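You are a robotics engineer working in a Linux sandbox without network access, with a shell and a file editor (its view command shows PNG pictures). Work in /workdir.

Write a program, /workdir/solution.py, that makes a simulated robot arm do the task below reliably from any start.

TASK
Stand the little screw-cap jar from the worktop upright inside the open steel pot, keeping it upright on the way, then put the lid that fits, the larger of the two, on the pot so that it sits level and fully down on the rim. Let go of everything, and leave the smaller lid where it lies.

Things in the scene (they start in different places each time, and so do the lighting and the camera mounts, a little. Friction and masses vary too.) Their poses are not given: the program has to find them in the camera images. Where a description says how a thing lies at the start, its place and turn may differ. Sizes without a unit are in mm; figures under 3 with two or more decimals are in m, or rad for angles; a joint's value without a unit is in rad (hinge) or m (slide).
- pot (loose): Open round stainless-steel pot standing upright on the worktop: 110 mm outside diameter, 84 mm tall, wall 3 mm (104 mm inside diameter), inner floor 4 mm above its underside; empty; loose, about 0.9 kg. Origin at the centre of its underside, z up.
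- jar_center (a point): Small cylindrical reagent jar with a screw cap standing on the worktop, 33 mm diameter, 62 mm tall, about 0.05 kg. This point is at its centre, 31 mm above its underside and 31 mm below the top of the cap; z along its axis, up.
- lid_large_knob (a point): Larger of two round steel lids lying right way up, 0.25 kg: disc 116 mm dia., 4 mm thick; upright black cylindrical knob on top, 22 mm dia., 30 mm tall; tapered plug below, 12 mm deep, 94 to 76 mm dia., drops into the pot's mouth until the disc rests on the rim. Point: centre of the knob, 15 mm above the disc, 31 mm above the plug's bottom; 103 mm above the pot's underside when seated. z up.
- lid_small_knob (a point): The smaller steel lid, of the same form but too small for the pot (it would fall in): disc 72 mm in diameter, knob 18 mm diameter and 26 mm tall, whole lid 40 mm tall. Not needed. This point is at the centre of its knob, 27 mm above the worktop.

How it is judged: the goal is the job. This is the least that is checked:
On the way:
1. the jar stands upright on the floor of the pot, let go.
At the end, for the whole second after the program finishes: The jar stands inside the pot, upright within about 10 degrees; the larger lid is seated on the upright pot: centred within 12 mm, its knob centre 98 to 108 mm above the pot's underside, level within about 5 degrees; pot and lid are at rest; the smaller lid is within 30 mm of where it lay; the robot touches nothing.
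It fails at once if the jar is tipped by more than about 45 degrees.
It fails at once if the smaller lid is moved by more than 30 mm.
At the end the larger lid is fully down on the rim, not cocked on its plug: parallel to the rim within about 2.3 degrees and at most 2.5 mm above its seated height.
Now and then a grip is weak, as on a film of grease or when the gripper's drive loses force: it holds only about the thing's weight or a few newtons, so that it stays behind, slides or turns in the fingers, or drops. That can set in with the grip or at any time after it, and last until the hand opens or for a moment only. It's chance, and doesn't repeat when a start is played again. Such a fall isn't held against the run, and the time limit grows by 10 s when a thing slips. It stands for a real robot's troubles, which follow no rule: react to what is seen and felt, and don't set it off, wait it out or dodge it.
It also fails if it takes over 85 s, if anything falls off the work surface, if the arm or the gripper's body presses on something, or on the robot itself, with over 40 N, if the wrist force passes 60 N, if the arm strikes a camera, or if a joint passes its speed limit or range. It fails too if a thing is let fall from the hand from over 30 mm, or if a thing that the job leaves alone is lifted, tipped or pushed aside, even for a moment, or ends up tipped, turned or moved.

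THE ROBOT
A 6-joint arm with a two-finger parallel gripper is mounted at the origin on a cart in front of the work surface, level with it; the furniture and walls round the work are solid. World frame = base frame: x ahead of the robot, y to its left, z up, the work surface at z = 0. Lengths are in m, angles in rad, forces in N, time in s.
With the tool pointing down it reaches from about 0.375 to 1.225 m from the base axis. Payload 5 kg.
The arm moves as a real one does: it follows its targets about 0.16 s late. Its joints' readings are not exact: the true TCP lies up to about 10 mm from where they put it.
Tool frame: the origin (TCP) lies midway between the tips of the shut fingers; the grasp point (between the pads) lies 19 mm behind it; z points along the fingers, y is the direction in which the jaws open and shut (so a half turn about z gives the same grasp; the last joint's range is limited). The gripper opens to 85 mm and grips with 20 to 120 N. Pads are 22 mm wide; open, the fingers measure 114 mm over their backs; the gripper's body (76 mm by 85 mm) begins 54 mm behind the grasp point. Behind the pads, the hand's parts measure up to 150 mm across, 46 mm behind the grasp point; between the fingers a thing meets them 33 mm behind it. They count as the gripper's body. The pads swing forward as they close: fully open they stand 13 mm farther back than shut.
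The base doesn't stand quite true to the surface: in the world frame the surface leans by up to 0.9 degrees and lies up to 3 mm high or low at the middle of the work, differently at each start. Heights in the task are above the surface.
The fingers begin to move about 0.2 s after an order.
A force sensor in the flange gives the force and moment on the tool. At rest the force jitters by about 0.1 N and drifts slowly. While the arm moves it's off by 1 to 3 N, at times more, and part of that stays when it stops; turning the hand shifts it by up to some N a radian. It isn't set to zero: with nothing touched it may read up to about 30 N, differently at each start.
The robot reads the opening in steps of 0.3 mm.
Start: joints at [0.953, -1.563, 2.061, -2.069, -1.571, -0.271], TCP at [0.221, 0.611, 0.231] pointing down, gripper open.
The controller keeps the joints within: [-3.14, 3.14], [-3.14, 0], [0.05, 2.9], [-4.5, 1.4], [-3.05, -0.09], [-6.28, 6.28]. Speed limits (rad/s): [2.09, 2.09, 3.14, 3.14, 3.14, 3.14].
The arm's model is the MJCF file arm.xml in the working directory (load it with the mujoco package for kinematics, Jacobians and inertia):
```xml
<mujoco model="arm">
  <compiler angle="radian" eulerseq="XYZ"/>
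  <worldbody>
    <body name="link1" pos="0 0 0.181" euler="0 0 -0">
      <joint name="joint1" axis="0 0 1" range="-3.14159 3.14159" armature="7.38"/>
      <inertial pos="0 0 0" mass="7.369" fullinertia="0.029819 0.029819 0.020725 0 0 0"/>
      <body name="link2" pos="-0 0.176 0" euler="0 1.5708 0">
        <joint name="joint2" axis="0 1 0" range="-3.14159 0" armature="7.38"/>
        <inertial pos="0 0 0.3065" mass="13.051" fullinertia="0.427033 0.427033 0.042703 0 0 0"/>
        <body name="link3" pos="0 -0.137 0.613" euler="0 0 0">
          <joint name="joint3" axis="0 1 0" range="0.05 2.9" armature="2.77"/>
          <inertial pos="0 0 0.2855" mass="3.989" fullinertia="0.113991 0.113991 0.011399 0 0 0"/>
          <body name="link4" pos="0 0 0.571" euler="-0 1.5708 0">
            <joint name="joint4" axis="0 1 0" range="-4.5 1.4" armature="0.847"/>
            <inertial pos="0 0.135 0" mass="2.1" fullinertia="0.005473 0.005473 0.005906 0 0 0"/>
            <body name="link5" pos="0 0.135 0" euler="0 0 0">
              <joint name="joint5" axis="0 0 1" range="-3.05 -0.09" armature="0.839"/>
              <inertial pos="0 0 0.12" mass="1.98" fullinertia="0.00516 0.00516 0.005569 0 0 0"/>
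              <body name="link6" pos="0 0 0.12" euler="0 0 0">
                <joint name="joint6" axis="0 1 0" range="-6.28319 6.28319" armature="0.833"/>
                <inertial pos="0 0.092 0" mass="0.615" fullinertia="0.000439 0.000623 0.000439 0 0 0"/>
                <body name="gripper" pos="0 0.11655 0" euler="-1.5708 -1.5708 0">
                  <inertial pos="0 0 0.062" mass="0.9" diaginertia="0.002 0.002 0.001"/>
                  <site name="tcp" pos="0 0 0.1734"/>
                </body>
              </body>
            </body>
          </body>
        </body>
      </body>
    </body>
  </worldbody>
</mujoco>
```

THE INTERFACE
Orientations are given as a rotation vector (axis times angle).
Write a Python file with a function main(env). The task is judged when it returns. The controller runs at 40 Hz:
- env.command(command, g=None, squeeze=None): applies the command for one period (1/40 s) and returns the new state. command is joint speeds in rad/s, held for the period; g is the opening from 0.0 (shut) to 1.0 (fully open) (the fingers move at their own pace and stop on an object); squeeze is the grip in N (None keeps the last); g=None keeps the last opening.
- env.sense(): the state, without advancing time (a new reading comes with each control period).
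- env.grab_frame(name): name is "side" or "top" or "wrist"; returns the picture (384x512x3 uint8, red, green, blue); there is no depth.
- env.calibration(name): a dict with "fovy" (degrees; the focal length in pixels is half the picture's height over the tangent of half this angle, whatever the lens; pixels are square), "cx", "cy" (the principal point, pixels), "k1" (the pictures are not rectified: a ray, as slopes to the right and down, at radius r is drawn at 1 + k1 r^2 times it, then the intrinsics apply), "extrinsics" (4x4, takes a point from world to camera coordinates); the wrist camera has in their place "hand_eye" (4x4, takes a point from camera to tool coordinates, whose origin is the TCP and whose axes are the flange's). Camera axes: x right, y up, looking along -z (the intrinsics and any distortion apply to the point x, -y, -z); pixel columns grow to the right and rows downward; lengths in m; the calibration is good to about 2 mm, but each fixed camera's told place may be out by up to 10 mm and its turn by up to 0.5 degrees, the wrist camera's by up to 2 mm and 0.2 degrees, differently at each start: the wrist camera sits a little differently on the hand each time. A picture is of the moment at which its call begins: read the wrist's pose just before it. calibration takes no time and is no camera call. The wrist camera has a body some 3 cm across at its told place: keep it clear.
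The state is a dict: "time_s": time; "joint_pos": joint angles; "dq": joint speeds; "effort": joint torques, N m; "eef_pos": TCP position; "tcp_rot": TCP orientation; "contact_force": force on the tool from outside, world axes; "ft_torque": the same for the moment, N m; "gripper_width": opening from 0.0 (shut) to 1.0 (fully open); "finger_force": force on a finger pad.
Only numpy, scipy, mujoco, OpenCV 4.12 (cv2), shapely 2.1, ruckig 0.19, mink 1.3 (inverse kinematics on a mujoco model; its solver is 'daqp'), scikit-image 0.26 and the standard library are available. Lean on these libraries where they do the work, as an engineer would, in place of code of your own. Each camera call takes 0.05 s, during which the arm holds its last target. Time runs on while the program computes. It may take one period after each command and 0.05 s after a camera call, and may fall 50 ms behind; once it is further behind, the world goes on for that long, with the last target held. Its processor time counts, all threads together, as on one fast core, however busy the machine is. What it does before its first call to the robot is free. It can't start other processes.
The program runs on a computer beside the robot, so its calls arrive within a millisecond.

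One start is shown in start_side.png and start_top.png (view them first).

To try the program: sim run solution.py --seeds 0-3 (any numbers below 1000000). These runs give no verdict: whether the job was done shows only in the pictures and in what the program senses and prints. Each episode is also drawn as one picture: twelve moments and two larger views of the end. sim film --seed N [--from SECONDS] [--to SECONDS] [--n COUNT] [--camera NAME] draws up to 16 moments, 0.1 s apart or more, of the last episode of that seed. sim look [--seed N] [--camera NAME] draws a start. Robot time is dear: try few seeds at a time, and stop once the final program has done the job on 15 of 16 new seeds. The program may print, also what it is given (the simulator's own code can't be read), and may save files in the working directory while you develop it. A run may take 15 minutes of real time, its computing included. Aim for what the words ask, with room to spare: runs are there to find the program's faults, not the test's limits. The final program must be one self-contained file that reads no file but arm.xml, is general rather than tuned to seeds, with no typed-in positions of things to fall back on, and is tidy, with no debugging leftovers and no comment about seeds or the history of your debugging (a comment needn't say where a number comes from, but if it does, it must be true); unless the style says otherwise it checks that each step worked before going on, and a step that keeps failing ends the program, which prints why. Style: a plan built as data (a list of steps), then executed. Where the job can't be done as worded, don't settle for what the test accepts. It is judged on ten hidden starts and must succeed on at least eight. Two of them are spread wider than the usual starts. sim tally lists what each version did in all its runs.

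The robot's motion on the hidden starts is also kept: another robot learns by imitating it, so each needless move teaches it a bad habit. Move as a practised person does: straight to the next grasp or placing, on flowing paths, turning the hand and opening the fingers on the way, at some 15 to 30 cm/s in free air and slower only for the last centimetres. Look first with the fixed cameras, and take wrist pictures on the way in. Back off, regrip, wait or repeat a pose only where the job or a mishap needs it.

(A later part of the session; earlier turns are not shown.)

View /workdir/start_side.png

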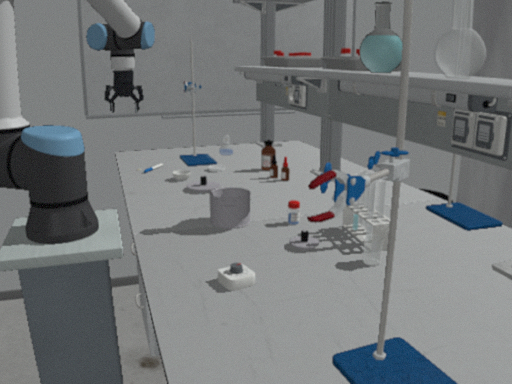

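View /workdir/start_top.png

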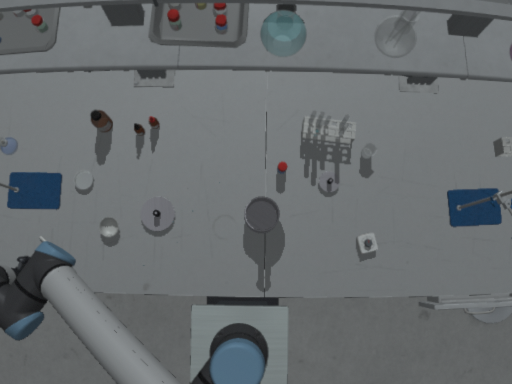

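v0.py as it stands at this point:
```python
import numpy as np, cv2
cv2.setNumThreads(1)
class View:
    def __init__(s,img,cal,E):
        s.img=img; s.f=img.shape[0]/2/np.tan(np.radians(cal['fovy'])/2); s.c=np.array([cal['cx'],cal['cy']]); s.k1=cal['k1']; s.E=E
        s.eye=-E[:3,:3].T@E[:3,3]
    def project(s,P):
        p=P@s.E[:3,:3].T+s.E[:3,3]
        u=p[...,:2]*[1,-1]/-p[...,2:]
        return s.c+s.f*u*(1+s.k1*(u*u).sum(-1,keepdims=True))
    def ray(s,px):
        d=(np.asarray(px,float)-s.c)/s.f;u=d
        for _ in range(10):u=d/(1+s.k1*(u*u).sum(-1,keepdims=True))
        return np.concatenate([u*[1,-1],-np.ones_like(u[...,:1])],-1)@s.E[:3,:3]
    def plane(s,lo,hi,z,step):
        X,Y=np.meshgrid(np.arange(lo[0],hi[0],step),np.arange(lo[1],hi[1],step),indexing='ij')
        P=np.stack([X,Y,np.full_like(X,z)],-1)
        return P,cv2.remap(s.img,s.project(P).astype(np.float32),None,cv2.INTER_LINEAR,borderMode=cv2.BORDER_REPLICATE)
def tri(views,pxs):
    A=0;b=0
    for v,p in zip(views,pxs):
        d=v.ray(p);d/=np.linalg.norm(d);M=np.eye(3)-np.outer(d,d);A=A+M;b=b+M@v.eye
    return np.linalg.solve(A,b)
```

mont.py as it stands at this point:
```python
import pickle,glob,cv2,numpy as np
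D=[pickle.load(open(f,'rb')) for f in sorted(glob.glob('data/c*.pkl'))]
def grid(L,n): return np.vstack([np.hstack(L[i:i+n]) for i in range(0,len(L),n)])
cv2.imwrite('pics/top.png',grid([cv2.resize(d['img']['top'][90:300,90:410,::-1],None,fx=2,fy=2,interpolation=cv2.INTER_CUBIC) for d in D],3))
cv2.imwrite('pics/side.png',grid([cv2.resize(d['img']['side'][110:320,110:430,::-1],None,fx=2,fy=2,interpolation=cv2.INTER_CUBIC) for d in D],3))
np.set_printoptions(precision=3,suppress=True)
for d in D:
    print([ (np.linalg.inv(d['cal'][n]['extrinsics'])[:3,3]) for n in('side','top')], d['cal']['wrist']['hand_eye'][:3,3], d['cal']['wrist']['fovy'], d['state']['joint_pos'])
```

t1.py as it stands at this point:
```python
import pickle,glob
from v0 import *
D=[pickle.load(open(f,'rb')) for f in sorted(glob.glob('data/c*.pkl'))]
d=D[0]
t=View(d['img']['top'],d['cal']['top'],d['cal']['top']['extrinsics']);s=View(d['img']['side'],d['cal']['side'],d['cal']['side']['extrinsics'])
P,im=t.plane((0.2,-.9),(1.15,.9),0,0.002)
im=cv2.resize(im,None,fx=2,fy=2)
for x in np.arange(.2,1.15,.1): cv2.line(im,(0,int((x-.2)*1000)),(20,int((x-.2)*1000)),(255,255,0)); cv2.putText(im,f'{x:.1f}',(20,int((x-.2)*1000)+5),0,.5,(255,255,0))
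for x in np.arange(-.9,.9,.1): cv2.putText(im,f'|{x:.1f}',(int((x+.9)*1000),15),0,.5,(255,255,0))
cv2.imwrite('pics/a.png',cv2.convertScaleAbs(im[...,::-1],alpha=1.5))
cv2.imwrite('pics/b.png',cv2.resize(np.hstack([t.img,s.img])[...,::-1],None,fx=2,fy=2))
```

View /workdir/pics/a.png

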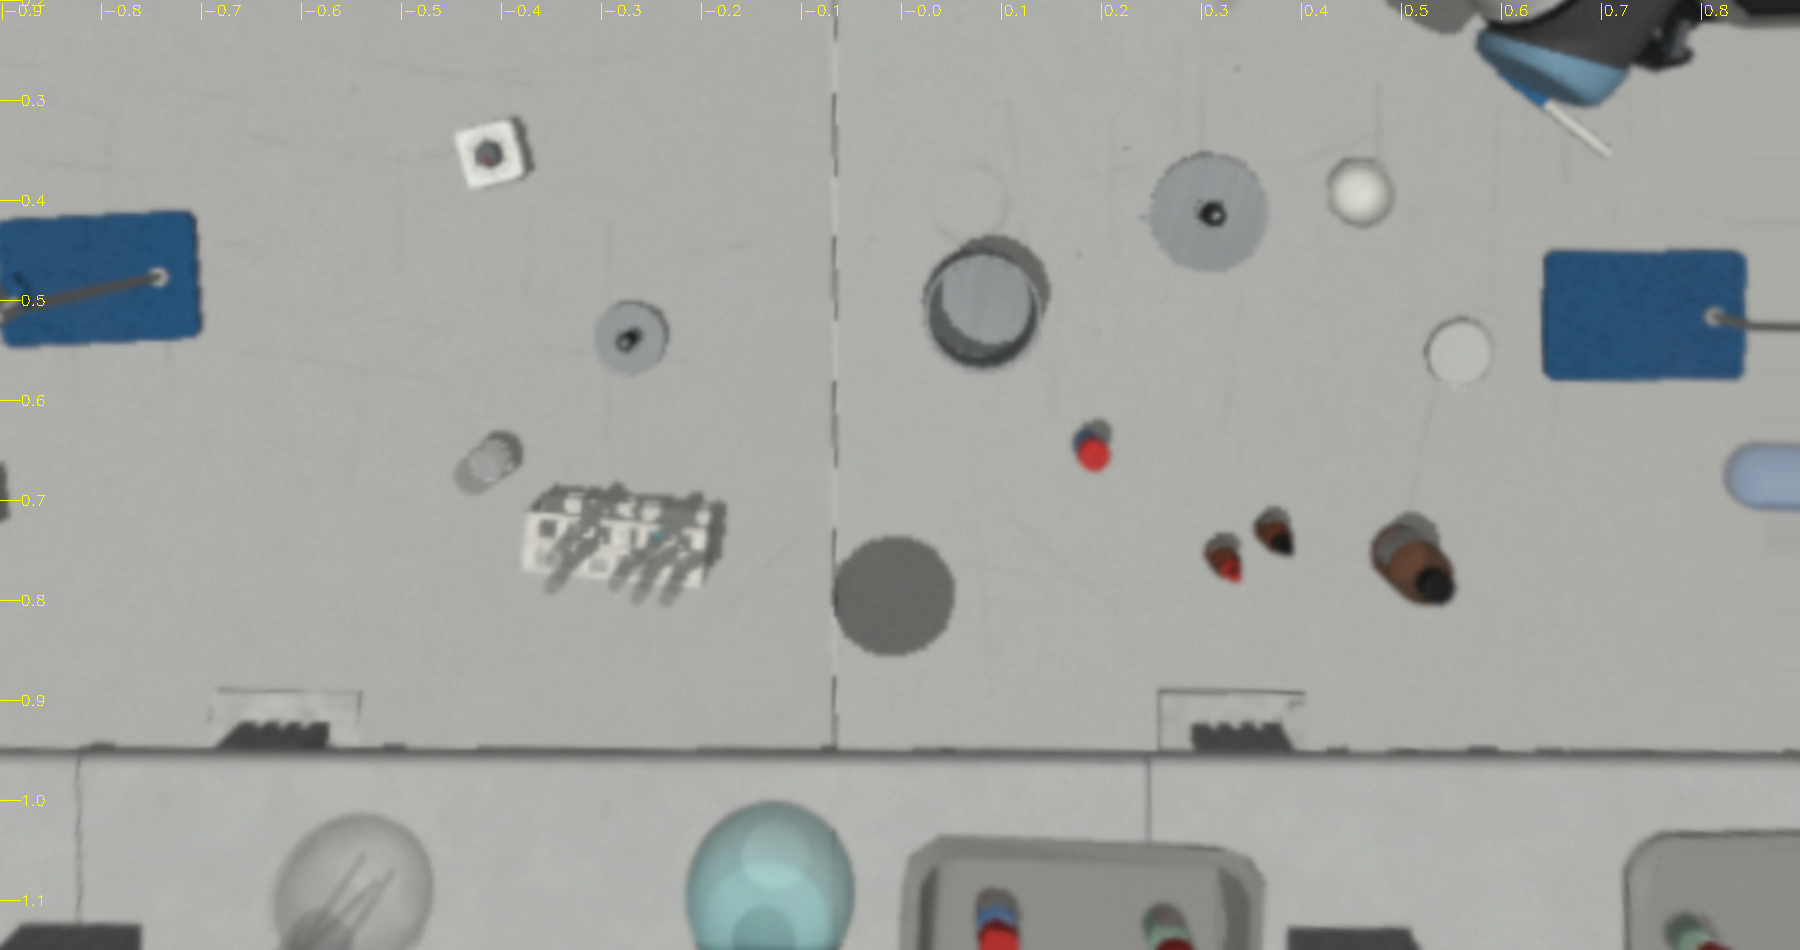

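```bash
cd /workdir; cat > t2.py <<'E'
import pickle,glob,time
from v0 import *
np.set_printoptions(precision=3,suppress=True)
D=[pickle.load(open(f,'rb')) for f in sorted(glob.glob('data/c*.pkl'))]
d=D[0]
t=View(d['img']['top'],d['cal']['top'],d['cal']['top']['extrinsics']);s=View(d['img']['side'],d['cal']['side'],d['cal']['side']['extrinsics'])
im=s.img.copy()
im=cv2.resize(im,None,fx=3,fy=3)
for z in (.3,.35,.4,.45,.5):
    x=t.eye[0]+(0.952-t.eye[0])*(t.eye[2]-z)/t.eye[2]
    p=s.project(np.array([[x,y,z] for y in np.linspace(-.5,1,20)]))*3+1
    cv2.polylines(im,[p.astype(np.int32)],False,(255,255,0));cv2.putText(im,f'{x:.2f} {z}',tuple(p[-1].astype(int)-[90,0]),0,.5,(255,255,0))
cv2.imwrite('pics/a.png',im[...,::-1])
E
python3 t2.py
```

View /workdir/pics/a.png

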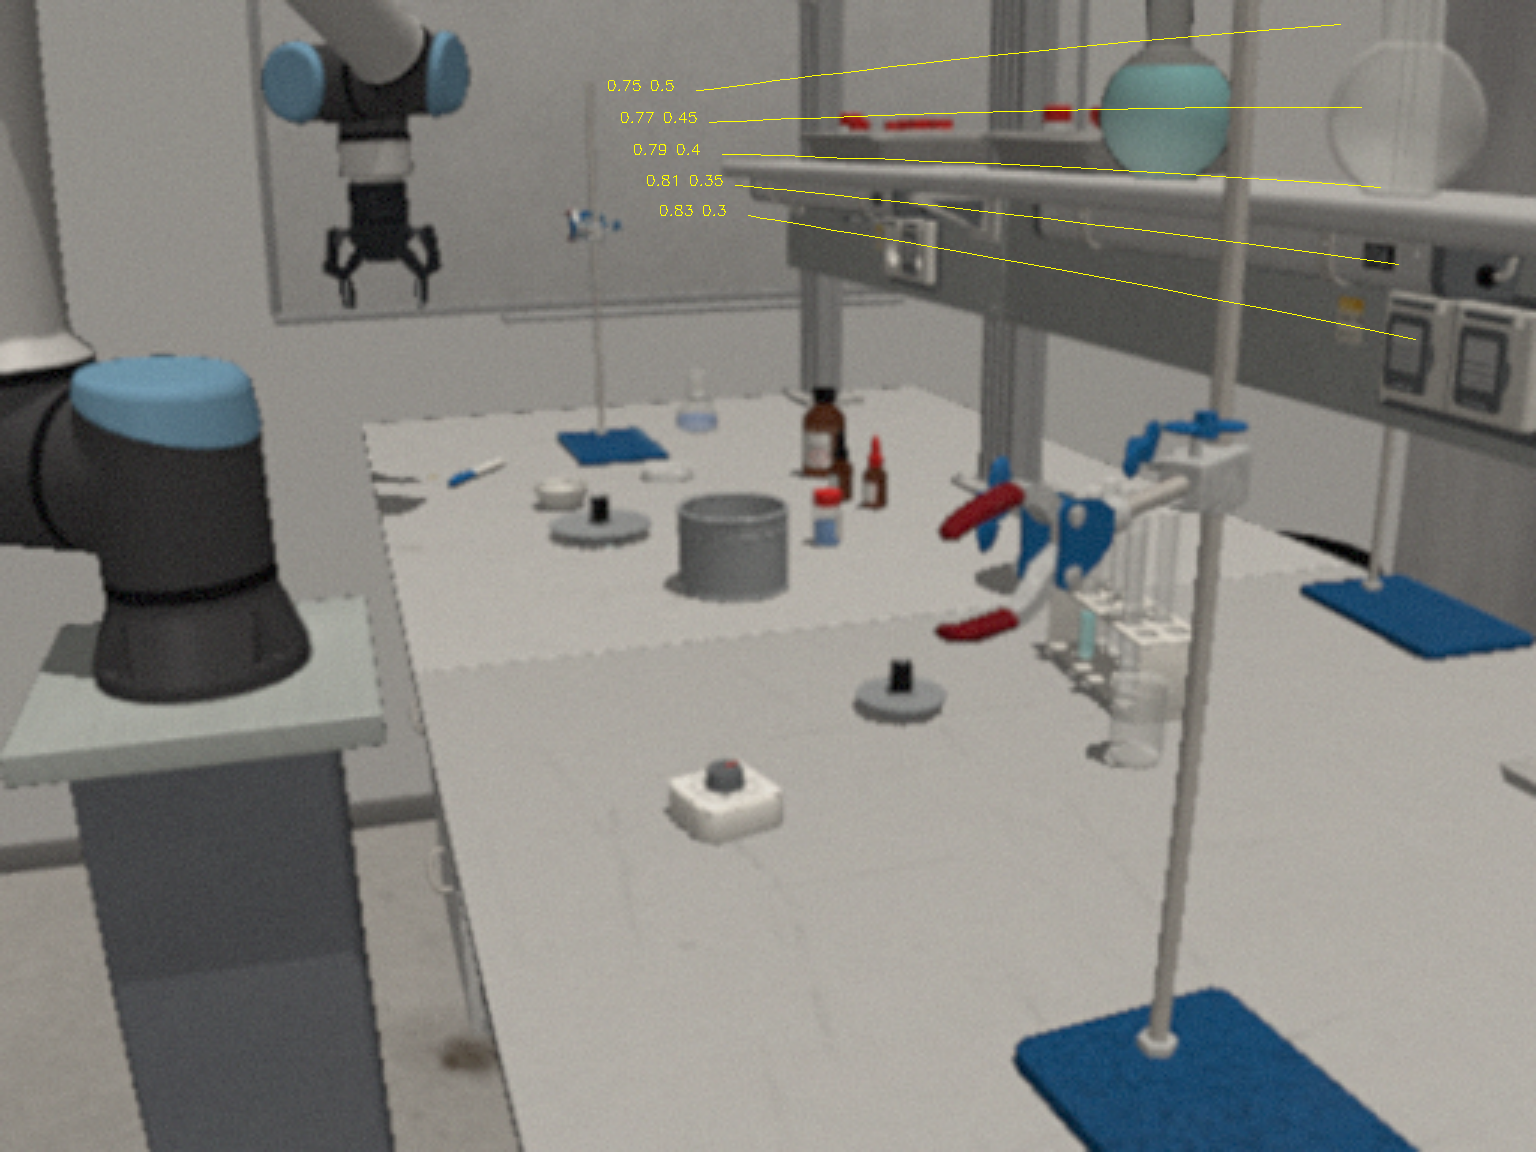

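```bash
cd /workdir; cat > t3.py <<'E'
import pickle,glob,time
from v0 import *
np.set_printoptions(precision=3,suppress=True,linewidth=200)
D=[pickle.load(open(f,'rb')) for f in sorted(glob.glob('data/c*.pkl'))]
def edge_field(im,soft):
    im=cv2.GaussianBlur(im.astype(np.float32),(0,0),0.8)
    im=np.log(im+20)
    gx=cv2.Sobel(im,-1,0,1,scale=1/8);gy=cv2.Sobel(im,-1,1,0,scale=1/8)
    a=(gx*gx-gy*gy).mean(-1);b=(2*gx*gy).mean(-1);n=(gx*gx+gy*gy).mean(-1)+soft**2
    return a/n,b/n
def ring(field,r,w=1.0):
    n=int(r+3*w);x,y=np.mgrid[-n:n+1,-n:n+1].astype(np.float32);d=np.hypot(x,y)+1e-6
    k=np.exp(-.5*((d-r)/w)**2);k/=k.sum()
    return cv2.filter2D(field[0],-1,k*(x*x-y*y)/d**2)+cv2.filter2D(field[1],-1,k*2*x*y/d**2)
def disc(im,r0,r1):
    n=int(r1+1);x,y=np.mgrid[-n:n+1,-n:n+1];d=np.hypot(x,y);k=((d>=r0)&(d<=r1)).astype(np.float32)
    return cv2.filter2D(im,-1,k/k.sum())
def peaks(S,P,n,r=15):
    m=(S==cv2.dilate(S,np.ones((2*r+1,)*2)));i=np.argsort(-S[m])[:n]
    return np.c_[P[m][i,:2],S[m][i]]
st=.002;lo=(.25,-.6);hi=(.9,.6)
for d in D:
    t0=time.process_time()
    t=View(d['img']['top'],d['cal']['top'],d['cal']['top']['extrinsics']);s=View(d['img']['side'],d['cal']['side'],d['cal']['side']['extrinsics'])
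    P,im=t.plane(lo,hi,.062,st);f=im.astype(np.float32);red=np.clip((f[...,0]-f[...,1:].max(-1))/(f[...,0]+10)/.5,0,1)
    print('jar',*peaks(disc(red,0,8)-disc(red,10,13),P,2))
    P,im=t.plane(lo,hi,.084,st);F=edge_field(im,.008)
    print('pot',*peaks(ring(F,.0535/st),P,4))
    P,im=t.plane(lo,hi,.016,st);F=edge_field(im,.005)
    P2,im=t.plane(lo,hi,.035,st);g=im.max(-1).astype(np.float32);k=1-disc(g,0,5)/disc(g,9,14)
    k=cv2.dilate(np.clip(k/.4,0,1),np.ones((3,3)))
    print('big',*peaks(ring(F,.058/st)*k,P,3),'small',*peaks(ring(F,.036/st)*k,P,3), time.process_time()-t0);print()
E
python3 t3.py
```

```text
jar [0.64  0.184 0.927] [0.746 0.312 0.657]
pot [0.502 0.078 0.887] [ 0.77  -0.008  0.85 ] [0.41  0.29  0.673] [0.73  0.5   0.376]
big [0.408 0.304 0.804] [0.75  0.526 0.28 ] [ 0.738 -0.32   0.177] small [ 0.534 -0.266  0.836] [0.77  0.516 0.673] [ 0.356 -0.406  0.535] 1.5167157270000002

jar [ 0.504 -0.362  0.941] [0.754 0.292 0.66 ]
pot [ 0.454 -0.046  0.826] [ 0.864 -0.118  0.63 ] [0.294 0.388 0.369] [0.764 0.452 0.363]
big [0.564 0.046 0.481] [0.788 0.478 0.296] [0.756 0.504 0.288] small [0.778 0.498 0.708] [0.466 0.26  0.543] [ 0.362 -0.426  0.513] 0.4791373189999999

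jar [ 0.57  -0.058  0.941] [0.766 0.306 0.644]
pot [0.474 0.062 0.884] [0.464 0.016 0.807] [ 0.596 -0.2    0.721] [ 0.838 -0.33   0.565]
big [ 0.606 -0.212  0.738] [0.8   0.49  0.297] [0.48  0.076 0.265] small [0.792 0.512 0.73 ] [ 0.364 -0.414  0.618] [0.578 0.292 0.561] 0.6178520139999999

jar [0.61  0.346 0.945] [0.764 0.3   0.659]
pot [0.56  0.074 0.884] [ 0.848 -0.194  0.757] [ 0.504 -0.106  0.462] [0.772 0.458 0.417]
big [ 0.51  -0.112  0.587] [0.798 0.486 0.306] [0.258 0.592 0.166] small [0.79  0.508 0.724] [ 0.68  -0.112  0.6  ] [ 0.366 -0.416  0.541] 0.6072617439999997

jar [0.574 0.15  0.931] [0.754 0.298 0.653]
pot [ 0.556 -0.078  0.857] [ 0.876 -0.034  0.588] [ 0.56  -0.274  0.587] [ 0.84  -0.178  0.478]
big [ 0.574 -0.284  0.629] [0.788 0.48  0.383] [0.292 0.578 0.138] small [0.78  0.502 0.698] [0.634 0.082 0.634] [ 0.352 -0.412  0.452] 0.5022416119999997

jar [ 0.686 -0.028  0.918] [0.746 0.298 0.669]
pot [ 0.432 -0.062  0.858] [ 0.804 -0.124  0.831] [0.524 0.248 0.661] [0.728 0.48  0.378]
big [0.53  0.256 0.756] [0.748 0.506 0.343] [0.78  0.48  0.325] small [ 0.566 -0.226  0.724] [0.77  0.502 0.647] [ 0.348 -0.408  0.428] 0.4947238079999998

jar [0.564 0.092 0.852] [0.754 0.298 0.519]
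pot [ 0.446 -0.014  0.9  ] [ 0.758 -0.102  0.664] [ 0.55  -0.392  0.5  ] [0.734 0.482 0.449]
big [ 0.558 -0.41   0.577] [0.754 0.508 0.39 ] [0.736 0.34  0.142] small [0.778 0.504 0.713] [0.554 0.31  0.537] [ 0.358 -0.422  0.419] 0.543458244

jar [ 0.59  -0.38   0.941] [0.76  0.304 0.683]
pot [0.468 0.04  0.868] [ 0.67  -0.008  0.645] [ 0.866 -0.072  0.535] [ 0.79  -0.122  0.426]
big [ 0.688 -0.006  0.719] [0.76  0.516 0.343] [0.794 0.49  0.333] small [0.784 0.51  0.704] [0.494 0.272 0.701] [ 0.37  -0.414  0.508] 0.6616409779999994

jar [ 0.614 -0.118  0.94 ] [0.754 0.296 0.648]
pot [0.474 0.042 0.867] [ 0.864 -0.158  0.634] [ 0.588 -0.216  0.543] [ 0.852 -0.018  0.45 ]
big [ 0.594 -0.224  0.577] [0.788 0.478 0.396] [0.252 0.598 0.319] small [0.536 0.24  0.682] [0.78  0.5   0.671] [ 0.362 -0.42   0.495] 0.8046410349999995

jar [ 0.608 -0.156  0.935] [0.766 0.302 0.656]
pot [ 0.51  -0.026  0.913] [ 0.726 -0.12   0.713] [0.65  0.206 0.484] [0.742 0.484 0.421]
big [0.662 0.22  0.557] [0.768 0.512 0.373] [0.278 0.588 0.215] small [0.792 0.506 0.668] [0.624 0.038 0.58 ] [ 0.362 -0.414  0.57 ] 0.5725733959999992

jar [0.616 0.168 0.891] [0.756 0.306 0.586]
pot [0.43  0.008 0.85 ] [ 0.472 -0.262  0.559] [ 0.882 -0.022  0.506] [0.31  0.502 0.397]
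big [ 0.478 -0.274  0.622] [0.79  0.49  0.258] [0.738 0.348 0.11 ] small [0.51  0.268 0.803] [0.78  0.51  0.727] [ 0.36  -0.412  0.609] 0.4997642019999997

jar [0.476 0.274 0.939] [0.738 0.3   0.655]
pot [0.412 0.044 0.861] [ 0.352 -0.008  0.71 ] [0.56  0.016 0.447] [ 0.516 -0.39   0.44 ]
big [0.576 0.016 0.477] [0.74  0.51  0.256] [0.256 0.59  0.19 ] small [0.762 0.502 0.687] [ 0.338 -0.418  0.622] [ 0.514 -0.234  0.496] 0.6060533240000012
```

```bash
cd /workdir; cat > survey.py <<'E'
import numpy as np, pickle, time, mujoco, cv2
from scipy.spatial.transform import Rotation as Rot
import sys; sys.path.insert(0,'/workdir')
src=open('/workdir/t3.py').read()
from v0 import *
exec(src[src.index('def edge_field'):src.index('st=.002')])
m=mujoco.MjModel.from_xml_path('arm.xml');dd=mujoco.MjData(m)
def fk(q):
    dd.qpos[:]=q;mujoco.mj_kinematics(m,dd);mujoco.mj_comPos(m,dd);J=np.zeros((6,6));mujoco.mj_jacSite(m,dd,J[:3],J[3:],0)
    return dd.site_xpos[0].copy(),dd.site_xmat[0].reshape(3,3).copy(),J
def ik(q,p,yaw):
    R=np.array([[np.cos(yaw),np.sin(yaw),0],[np.sin(yaw),-np.cos(yaw),0],[0,0,-1]])
    for _ in range(3):
        a,b,J=fk(q);q=q+np.linalg.solve(J,np.r_[p-a,Rot.from_matrix(R@b.T).as_rotvec()])
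    return q
def main(env):
    cal={n:env.calibration(n) for n in('side','top','wrist')}
    img={n:env.grab_frame(n) for n in('side','top')}
    t=View(img['top'],cal['top'],cal['top']['extrinsics'])
    st=.003;lo=(.3,-.5);hi=(.72,.5)
    P,im=t.plane(lo,hi,.062,st);f=im.astype(np.float32);red=np.clip((f[...,0]-f[...,1:].max(-1))/(f[...,0]+10)/.5,0,1)
    jar=peaks(disc(red,0,5)-disc(red,7,9),P,1)[0,:2]
    P,im=t.plane(lo,hi,.084,st);pot=peaks(ring(edge_field(im,.008),.0535/st),P,1)[0,:2]
    P,im=t.plane(lo,hi,.016,st);F=edge_field(im,.005)
    P2,im=t.plane(lo,hi,.035,st);g=im.max(-1).astype(np.float32);k=1-disc(g,0,3)/disc(g,6,9)
    lid=peaks(ring(F,.058/st)*cv2.dilate(np.clip(k/.4,0,1),np.ones((3,3))),P,1)[0,:2]
    s=env.sense();q=s['joint_pos'].copy();p=np.r_[s['eef_pos'],1.224];log=[];pics=[]
    print(jar,pot,lid,s['time_s'])
    for k,(goal,g) in enumerate(((np.r_[jar,.12,.3],.7),(np.r_[pot,.15,.3],.4),(np.r_[lid,.12,.3],.6),(np.r_[lid,.07,.3],.26))):
        T=max(.8,np.linalg.norm(goal[:3]-p[:3])/.17);n=int(T*40)
        for i in range(n+16):
            u=min(1,(i+1)/n);x=p+(goal-p)*(u**3*(10-15*u+6*u*u));qn=ik(q,x[:3],x[3])
            s=env.command((qn-q)*40,g=g);q=qn;log.append((q,s))
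            if (i%10==9 and (k or i>n/2)) or i==n+15:
                s=env.sense();pics.append((k,s,env.grab_frame('wrist')));log.append((q,env.sense()))
        p=goal
    pickle.dump(dict(cal=cal,img=img,log=log,pics=pics,jar=jar,pot=pot,lid=lid),open(f'data/s{time.time_ns()}.pkl','wb'))
E
sim run survey.py --seeds 0-3; cat > t4.py <<'E'
import pickle,glob,cv2,numpy as np
D=[pickle.load(open(f,'rb')) for f in sorted(glob.glob('data/s*.pkl'))]
def grid(L,n): return np.vstack([np.hstack(L[i:i+n]) for i in range(0,len(L),n)])
cv2.imwrite('pics/a.png',grid([[p for p in d['pics'] if p[0]==k][-1][2][...,::-1] for d in D for k in range(4)],4))
E
python3 t4.py
```

View /workdir/pics/a.png

```text
seed 0: ran (10.77 s)
  peaks (forces smoothed over 0.04 s; joint_speed as a share of its limit): {'wrist_N': 2.17, 'joint_speed': 0.27}
  printed:
    [0.609 0.346] [0.561 0.076] [ 0.51  -0.113] 0.1
seed 1: ran (11.27 s)
  peaks (forces smoothed over 0.04 s; joint_speed as a share of its limit): {'wrist_N': 2.15, 'joint_speed': 0.28}
  printed:
    [0.642 0.184] [0.501 0.076] [0.408 0.304] 0.1
seed 2: ran (12.65 s, 0.1 s of it while the program computed)
  peaks (forces smoothed over 0.04 s; joint_speed as a share of its limit): {'wrist_N': 2.13, 'joint_speed': 0.33}
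  printed:
    [ 0.57  -0.059] [0.474 0.064] [ 0.606 -0.212] 0.1
seed 3: ran (14.2 s)
  peaks (forces smoothed over 0.04 s; joint_speed as a share of its limit): {'wrist_N': 2.17, 'joint_speed': 0.41}
  printed:
    [ 0.504 -0.362] [ 0.456 -0.047] [0.564 0.046] 0.1
seed 0 drawn, picture: /workdir/pics/film_16_0.png
seed 1 drawn, picture: /workdir/pics/film_16_1.png
seed 2 drawn, picture: /workdir/pics/film_16_2.png
seed 3 drawn, picture: /workdir/pics/film_16_3.png
4 run
```

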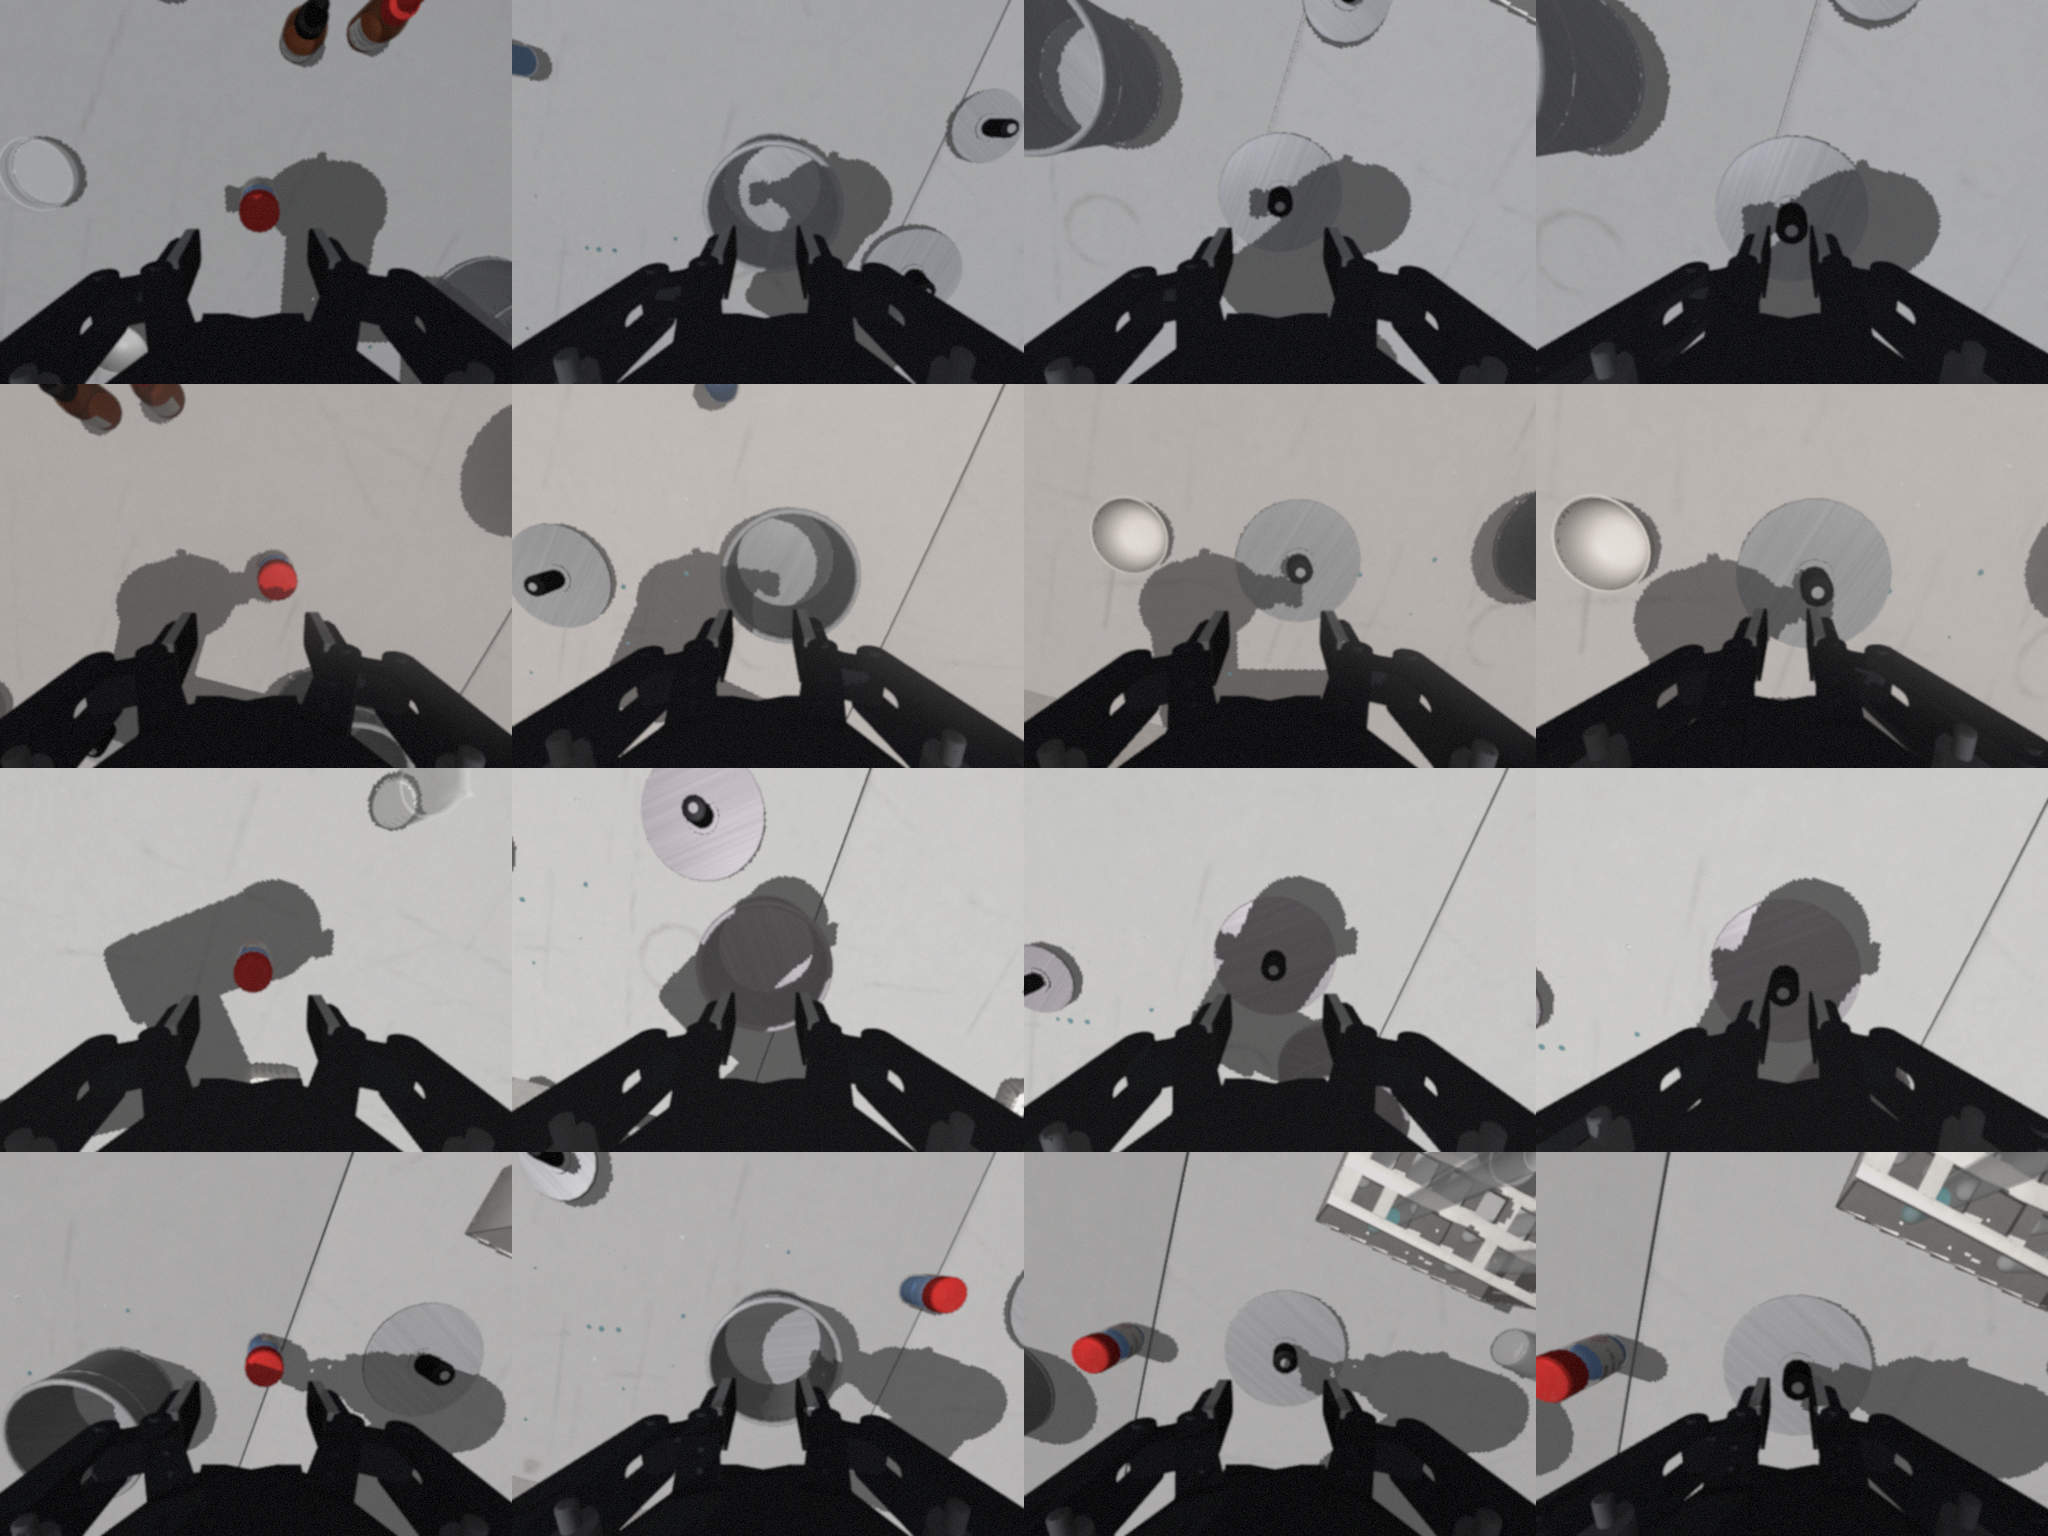

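```bash
cd /workdir; cat > t5.py <<'E'
import pickle,glob,cv2,numpy as np
from scipy.optimize import least_squares
from scipy import signal
np.set_printoptions(precision=4,suppress=True,linewidth=200)
D=[pickle.load(open(f,'rb')) for f in sorted(glob.glob('data/s*.pkl'))]
def grid(L,n): return np.vstack([np.hstack(L[i:i+n]) for i in range(0,len(L),n)])
cv2.imwrite('pics/a.png',grid([cv2.convertScaleAbs(cv2.resize([p for p in d['pics'] if p[0]==k][-1][2][115:285,180:360,::-1],None,fx=3,fy=3,interpolation=cv2.INTER_CUBIC),alpha=1.3) for k in range(3) for d in D],4))
d=D[-1]
t=np.array([s['time_s'] for q,s in d['log']]);Q=np.array([q for q,s in d['log']]);M=np.array([s['joint_pos'] for q,s in d['log']]);V=np.array([s['dq'] for q,s in d['log']])
for i in list(range(70,100))+list(range(175,205)): s=d['log'][i][1];print(t[i],Q[i,0].round(4),M[i,0].round(4),V[i,0].round(3),(Q[i]-M[i]),s['contact_force'],round(s['gripper_width'],3))
tt=np.arange(0,t[-1],.0025)
for j in (0,1,2):
  u=np.interp(tt,t,Q[:,j])-Q[0,j]
  def r(x):
    y=signal.lsim(([1],[1/x[1]**2,2*x[2]/x[1],1]),np.interp(tt-x[0],tt,u),tt)[1]
    return np.interp(t,tt,y)+Q[0,j]-M[:,j]+x[3]
  o=least_squares(r,[.05,20,1,0]);print(o.x,o.fun.std())
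E
python3 t5.py
```

View /workdir/pics/a.png

```text
1.875 0.5433 0.6242 -0.527 [-0.0809 -0.028   0.0343 -0.0062  0.     -0.0308] [ -0.9463  -6.0484 -19.05  ] 0.7
1.9 0.5284 0.6109 -0.539 [-0.0824 -0.0276  0.0339 -0.0063  0.     -0.0318] [ -1.4242  -5.1555 -18.416 ] 0.7
1.925 0.5133 0.5973 -0.551 [-0.084  -0.0271  0.0335 -0.0064  0.     -0.0328] [ -1.982   -5.3356 -19.6138] 0.7
1.95 0.4979 0.5834 -0.56 [-0.0855 -0.0266  0.0331 -0.0065 -0.     -0.0338] [ -2.0787  -5.0662 -20.0151] 0.7
1.975 0.4824 0.5693 -0.57 [-0.087  -0.0259  0.0326 -0.0067  0.     -0.0347] [ -1.5118  -5.0835 -20.632 ] 0.7
2.0 0.4666 0.5549 -0.58 [-0.0884 -0.0253  0.0321 -0.0068 -0.     -0.0356] [ -1.9548  -4.4382 -20.0787] 0.7
2.025 0.4506 0.5403 -0.592 [-0.0897 -0.0245  0.0315 -0.007  -0.     -0.0365] [ -1.2999  -4.984  -19.7974] 0.7
2.05 0.4344 0.5254 -0.6 [-0.091  -0.0237  0.0309 -0.0073 -0.0001 -0.0373] [ -0.8881  -6.3036 -19.5927] 0.7
2.075 0.4181 0.5103 -0.61 [-0.0922 -0.0228  0.0303 -0.0074 -0.     -0.0382] [ -0.9506  -5.3471 -20.4957] 0.7
2.1 0.4016 0.495 -0.617 [-0.0934 -0.0219  0.0295 -0.0077  0.     -0.0389] [ -0.9393  -5.4323 -20.0394] 0.7
2.125 0.385 0.4795 -0.625 [-0.0945 -0.0209  0.0288 -0.0079 -0.     -0.0397] [ -1.2857  -5.2831 -19.7073] 0.7
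2.15 0.3683 0.4637 -0.635 [-0.0955 -0.0198  0.0281 -0.0083 -0.0001 -0.0403] [ -1.4991  -5.951  -19.9019] 0.7
2.175 0.3514 0.4478 -0.641 [-0.0963 -0.0186  0.0272 -0.0085 -0.     -0.0409] [ -0.9179  -4.9531 -19.5532] 0.7
2.2 0.3345 0.4316 -0.649 [-0.0971 -0.0174  0.0264 -0.0089 -0.     -0.0415] [ -1.7636  -4.9707 -20.1995] 0.7
2.225 0.3175 0.4154 -0.654 [-0.0979 -0.0161  0.0255 -0.0093 -0.     -0.042 ] [ -1.6039  -5.1175 -20.0993] 0.7
2.25 0.3004 0.3989 -0.66 [-0.0985 -0.0148  0.0246 -0.0097 -0.0001 -0.0423] [ -2.4166  -5.9154 -19.454 ] 0.7
2.275 0.2833 0.3823 -0.665 [-0.099  -0.0135  0.0236 -0.0101 -0.     -0.0427] [ -0.7284  -5.6931 -19.8283] 0.7
2.3 0.2662 0.3657 -0.67 [-0.0995 -0.0121  0.0227 -0.0105 -0.     -0.043 ] [ -0.7514  -5.6985 -19.4594] 0.7
2.325 0.2491 0.3489 -0.673 [-0.0998 -0.0106  0.0216 -0.0109  0.     -0.0432] [ -1.3215  -5.5077 -19.6613] 0.7
2.35 0.232 0.3321 -0.676 [-0.1001 -0.009   0.0206 -0.0114 -0.0001 -0.0433] [ -1.0773  -5.129  -19.7131] 0.7
2.375 0.2149 0.3151 -0.677 [-0.1002 -0.0076  0.0196 -0.0119  0.     -0.0434] [ -1.9783  -5.5553 -19.7385] 0.7
2.4 0.1979 0.2982 -0.678 [-0.1002 -0.0059  0.0185 -0.0125  0.     -0.0434] [ -1.7728  -5.3612 -19.1563] 0.7
2.425 0.181 0.2811 -0.681 [-0.1001 -0.0043  0.0173 -0.013   0.     -0.0432] [ -2.0168  -4.7284 -19.6035] 0.7
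2.45 0.1642 0.2642 -0.681 [-0.1    -0.0027  0.0162 -0.0135 -0.0001 -0.043 ] [ -1.5527  -5.6349 -19.9567] 0.7
2.475 0.1475 0.2472 -0.681 [-0.0997 -0.001   0.0151 -0.014   0.     -0.0427] [ -1.952   -6.2843 -20.3803] 0.7
2.5 0.1309 0.2301 -0.679 [-0.0992  0.0006  0.0141 -0.0146 -0.0001 -0.0424] [ -1.4951  -6.0265 -19.9517] 0.7
2.525 0.1145 0.2131 -0.677 [-0.0987  0.0022  0.0129 -0.015   0.     -0.0421] [ -1.6383  -5.8225 -19.398 ] 0.7
2.55 0.0982 0.1963 -0.674 [-0.0981  0.0039  0.0118 -0.0155  0.     -0.0415] [ -2.192   -6.0498 -19.4129] 0.7
2.575 0.0821 0.1795 -0.671 [-0.0974  0.0055  0.0106 -0.016   0.0001 -0.041 ] [ -1.3724  -5.6606 -18.5219] 0.7
2.6 0.0662 0.1627 -0.668 [-0.0966  0.0072  0.0094 -0.0165 -0.     -0.0403] [ -1.1433  -6.2964 -19.1152] 0.7
4.675 -0.4103 -0.4061 -0.033 [-0.0042  0.0041 -0.0029 -0.0013 -0.0001  0.0003] [ -2.2507  -6.6749 -19.1454] 0.7
4.7 -0.4106 -0.4069 -0.032 [-0.0037  0.0037 -0.0026 -0.0012 -0.      0.0003] [ -2.2553  -6.9485 -19.2131] 0.7
4.75 -0.4106 -0.4083 -0.025 [-0.0023  0.0023 -0.0015 -0.0007 -0.      0.0001] [ -2.15    -6.293  -19.7651] 0.7
4.775 -0.4109 -0.4089 -0.021 [-0.002   0.002  -0.0014 -0.0007 -0.      0.0001] [ -1.1033  -6.5719 -20.0469] 0.7
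4.8 -0.4112 -0.4094 -0.016 [-0.0018  0.0017 -0.0012 -0.0006  0.      0.0001] [ -1.8067  -6.3972 -19.7889] 0.7
4.825 -0.4113 -0.4097 -0.013 [-0.0016  0.0016 -0.0011 -0.0005 -0.      0.0002] [ -1.8728  -6.0562 -20.0911] 0.7
4.85 -0.4115 -0.4101 -0.012 [-0.0014  0.0014 -0.001  -0.0005  0.      0.0001] [ -1.7027  -6.26   -19.9514] 0.7
4.875 -0.4116 -0.4104 -0.01 [-0.0012  0.0012 -0.0008 -0.0004  0.      0.0001] [ -1.6299  -6.6988 -19.6684] 0.7
4.9 -0.4116 -0.4106 -0.009 [-0.001   0.001  -0.0007 -0.0003 -0.      0.0001] [ -2.1106  -6.366  -19.8277] 0.7
4.925 -0.4116 -0.4109 -0.007 [-0.0008  0.0008 -0.0006 -0.0003 -0.0001  0.0001] [ -2.1241  -6.57   -19.6125] 0.7
4.95 -0.4117 -0.411 -0.007 [-0.0007  0.0006 -0.0005 -0.0003 -0.      0.0001] [ -2.2174  -6.1942 -19.747 ] 0.7
4.975 -0.4117 -0.4112 -0.006 [-0.0005  0.0004 -0.0003 -0.0002 -0.      0.    ] [ -2.2182  -6.5848 -19.7837] 0.7
5.0 -0.4117 -0.4113 -0.005 [-0.0003  0.0003 -0.0003 -0.0001 -0.      0.    ] [ -2.0256  -6.1022 -19.9266] 0.7
5.05 -0.4117 -0.4115 -0.001 [-0.0002  0.0002 -0.0001 -0.0001 -0.      0.0001] [ -2.3211  -6.2219 -19.5555] 0.7
5.075 -0.4117 -0.4116 -0.001 [-0.0001  0.0001 -0.0001 -0.0001 -0.      0.    ] [ -2.0564  -6.0616 -19.6201] 0.7
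5.1 -0.4117 -0.4115 0.0 [-0.0001  0.0001 -0.     -0.0001  0.     -0.    ] [ -1.8316  -6.3495 -19.844 ] 0.7
5.125 -0.4117 -0.4116 -0.002 [-0.0001  0.     -0.     -0.0001 -0.     -0.    ] [ -1.84    -6.4182 -19.7315] 0.7
5.15 -0.4117 -0.4115 -0.0 [-0.0001  0.0001 -0.     -0.0001 -0.      0.    ] [ -2.1568  -6.361  -19.7734] 0.7
5.175 -0.4117 -0.4116 -0.001 [-0.      0.     -0.     -0.0001 -0.     -0.    ] [ -2.1216  -5.9064 -19.7919] 0.7
5.2 -0.4117 -0.4116 0.0 [-0.      0.     -0.     -0.0001 -0.      0.    ] [ -2.0214  -5.8431 -19.9788] 0.7
5.225 -0.4117 -0.4116 -0.001 [-0.      0.      0.     -0.0001  0.      0.    ] [ -2.3069  -6.1683 -19.8721] 0.7
5.25 -0.4117 -0.4116 -0.0 [-0.      0.      0.     -0.0001 -0.      0.    ] [ -2.1105  -6.1853 -19.6379] 0.7
5.275 -0.4117 -0.4116 0.0 [-0. -0.  0. -0. -0.  0.] [ -2.1508  -6.4799 -19.5358] 0.7
5.3 -0.4117 -0.4116 -0.0 [-0.      0.      0.     -0.0001 -0.      0.    ] [ -2.0685  -6.1084 -19.8045] 0.7
5.35 -0.4117 -0.4116 0.001 [-0.  0.  0. -0. -0.  0.] [ -2.1062  -6.1525 -19.4769] 0.7
5.375 -0.4117 -0.4116 0.0 [-0.      0.      0.     -0.0001 -0.     -0.    ] [ -1.9317  -5.9702 -19.7344] 0.7
5.4 -0.4117 -0.4116 0.001 [-0.      0.     -0.     -0.0001 -0.      0.    ] [ -2.0898  -6.3643 -19.6842] 0.7
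5.425 -0.4117 -0.4117 0.001 [ 0.      0.     -0.     -0.      0.      0.0001] [ -2.0465  -6.2563 -19.7412] 0.7
5.45 -0.4117 -0.4116 0.0 [-0.  0.  0.  0.  0.  0.] [ -1.6917  -6.4919 -19.7345] 0.7
5.475 -0.4117 -0.4116 0.001 [-0.0001  0.     -0.     -0.0001  0.      0.    ] [ -1.78    -6.2918 -19.6073] 0.7
[ 0.0383 18.6239  1.0133  0.    ] 4.08428227499997e-05
[ 0.0398 18.824   1.009  -0.    ] 3.943216287987661e-05
[ 0.044  20.5393  1.0586 -0.    ] 5.52097688256472e-05
```

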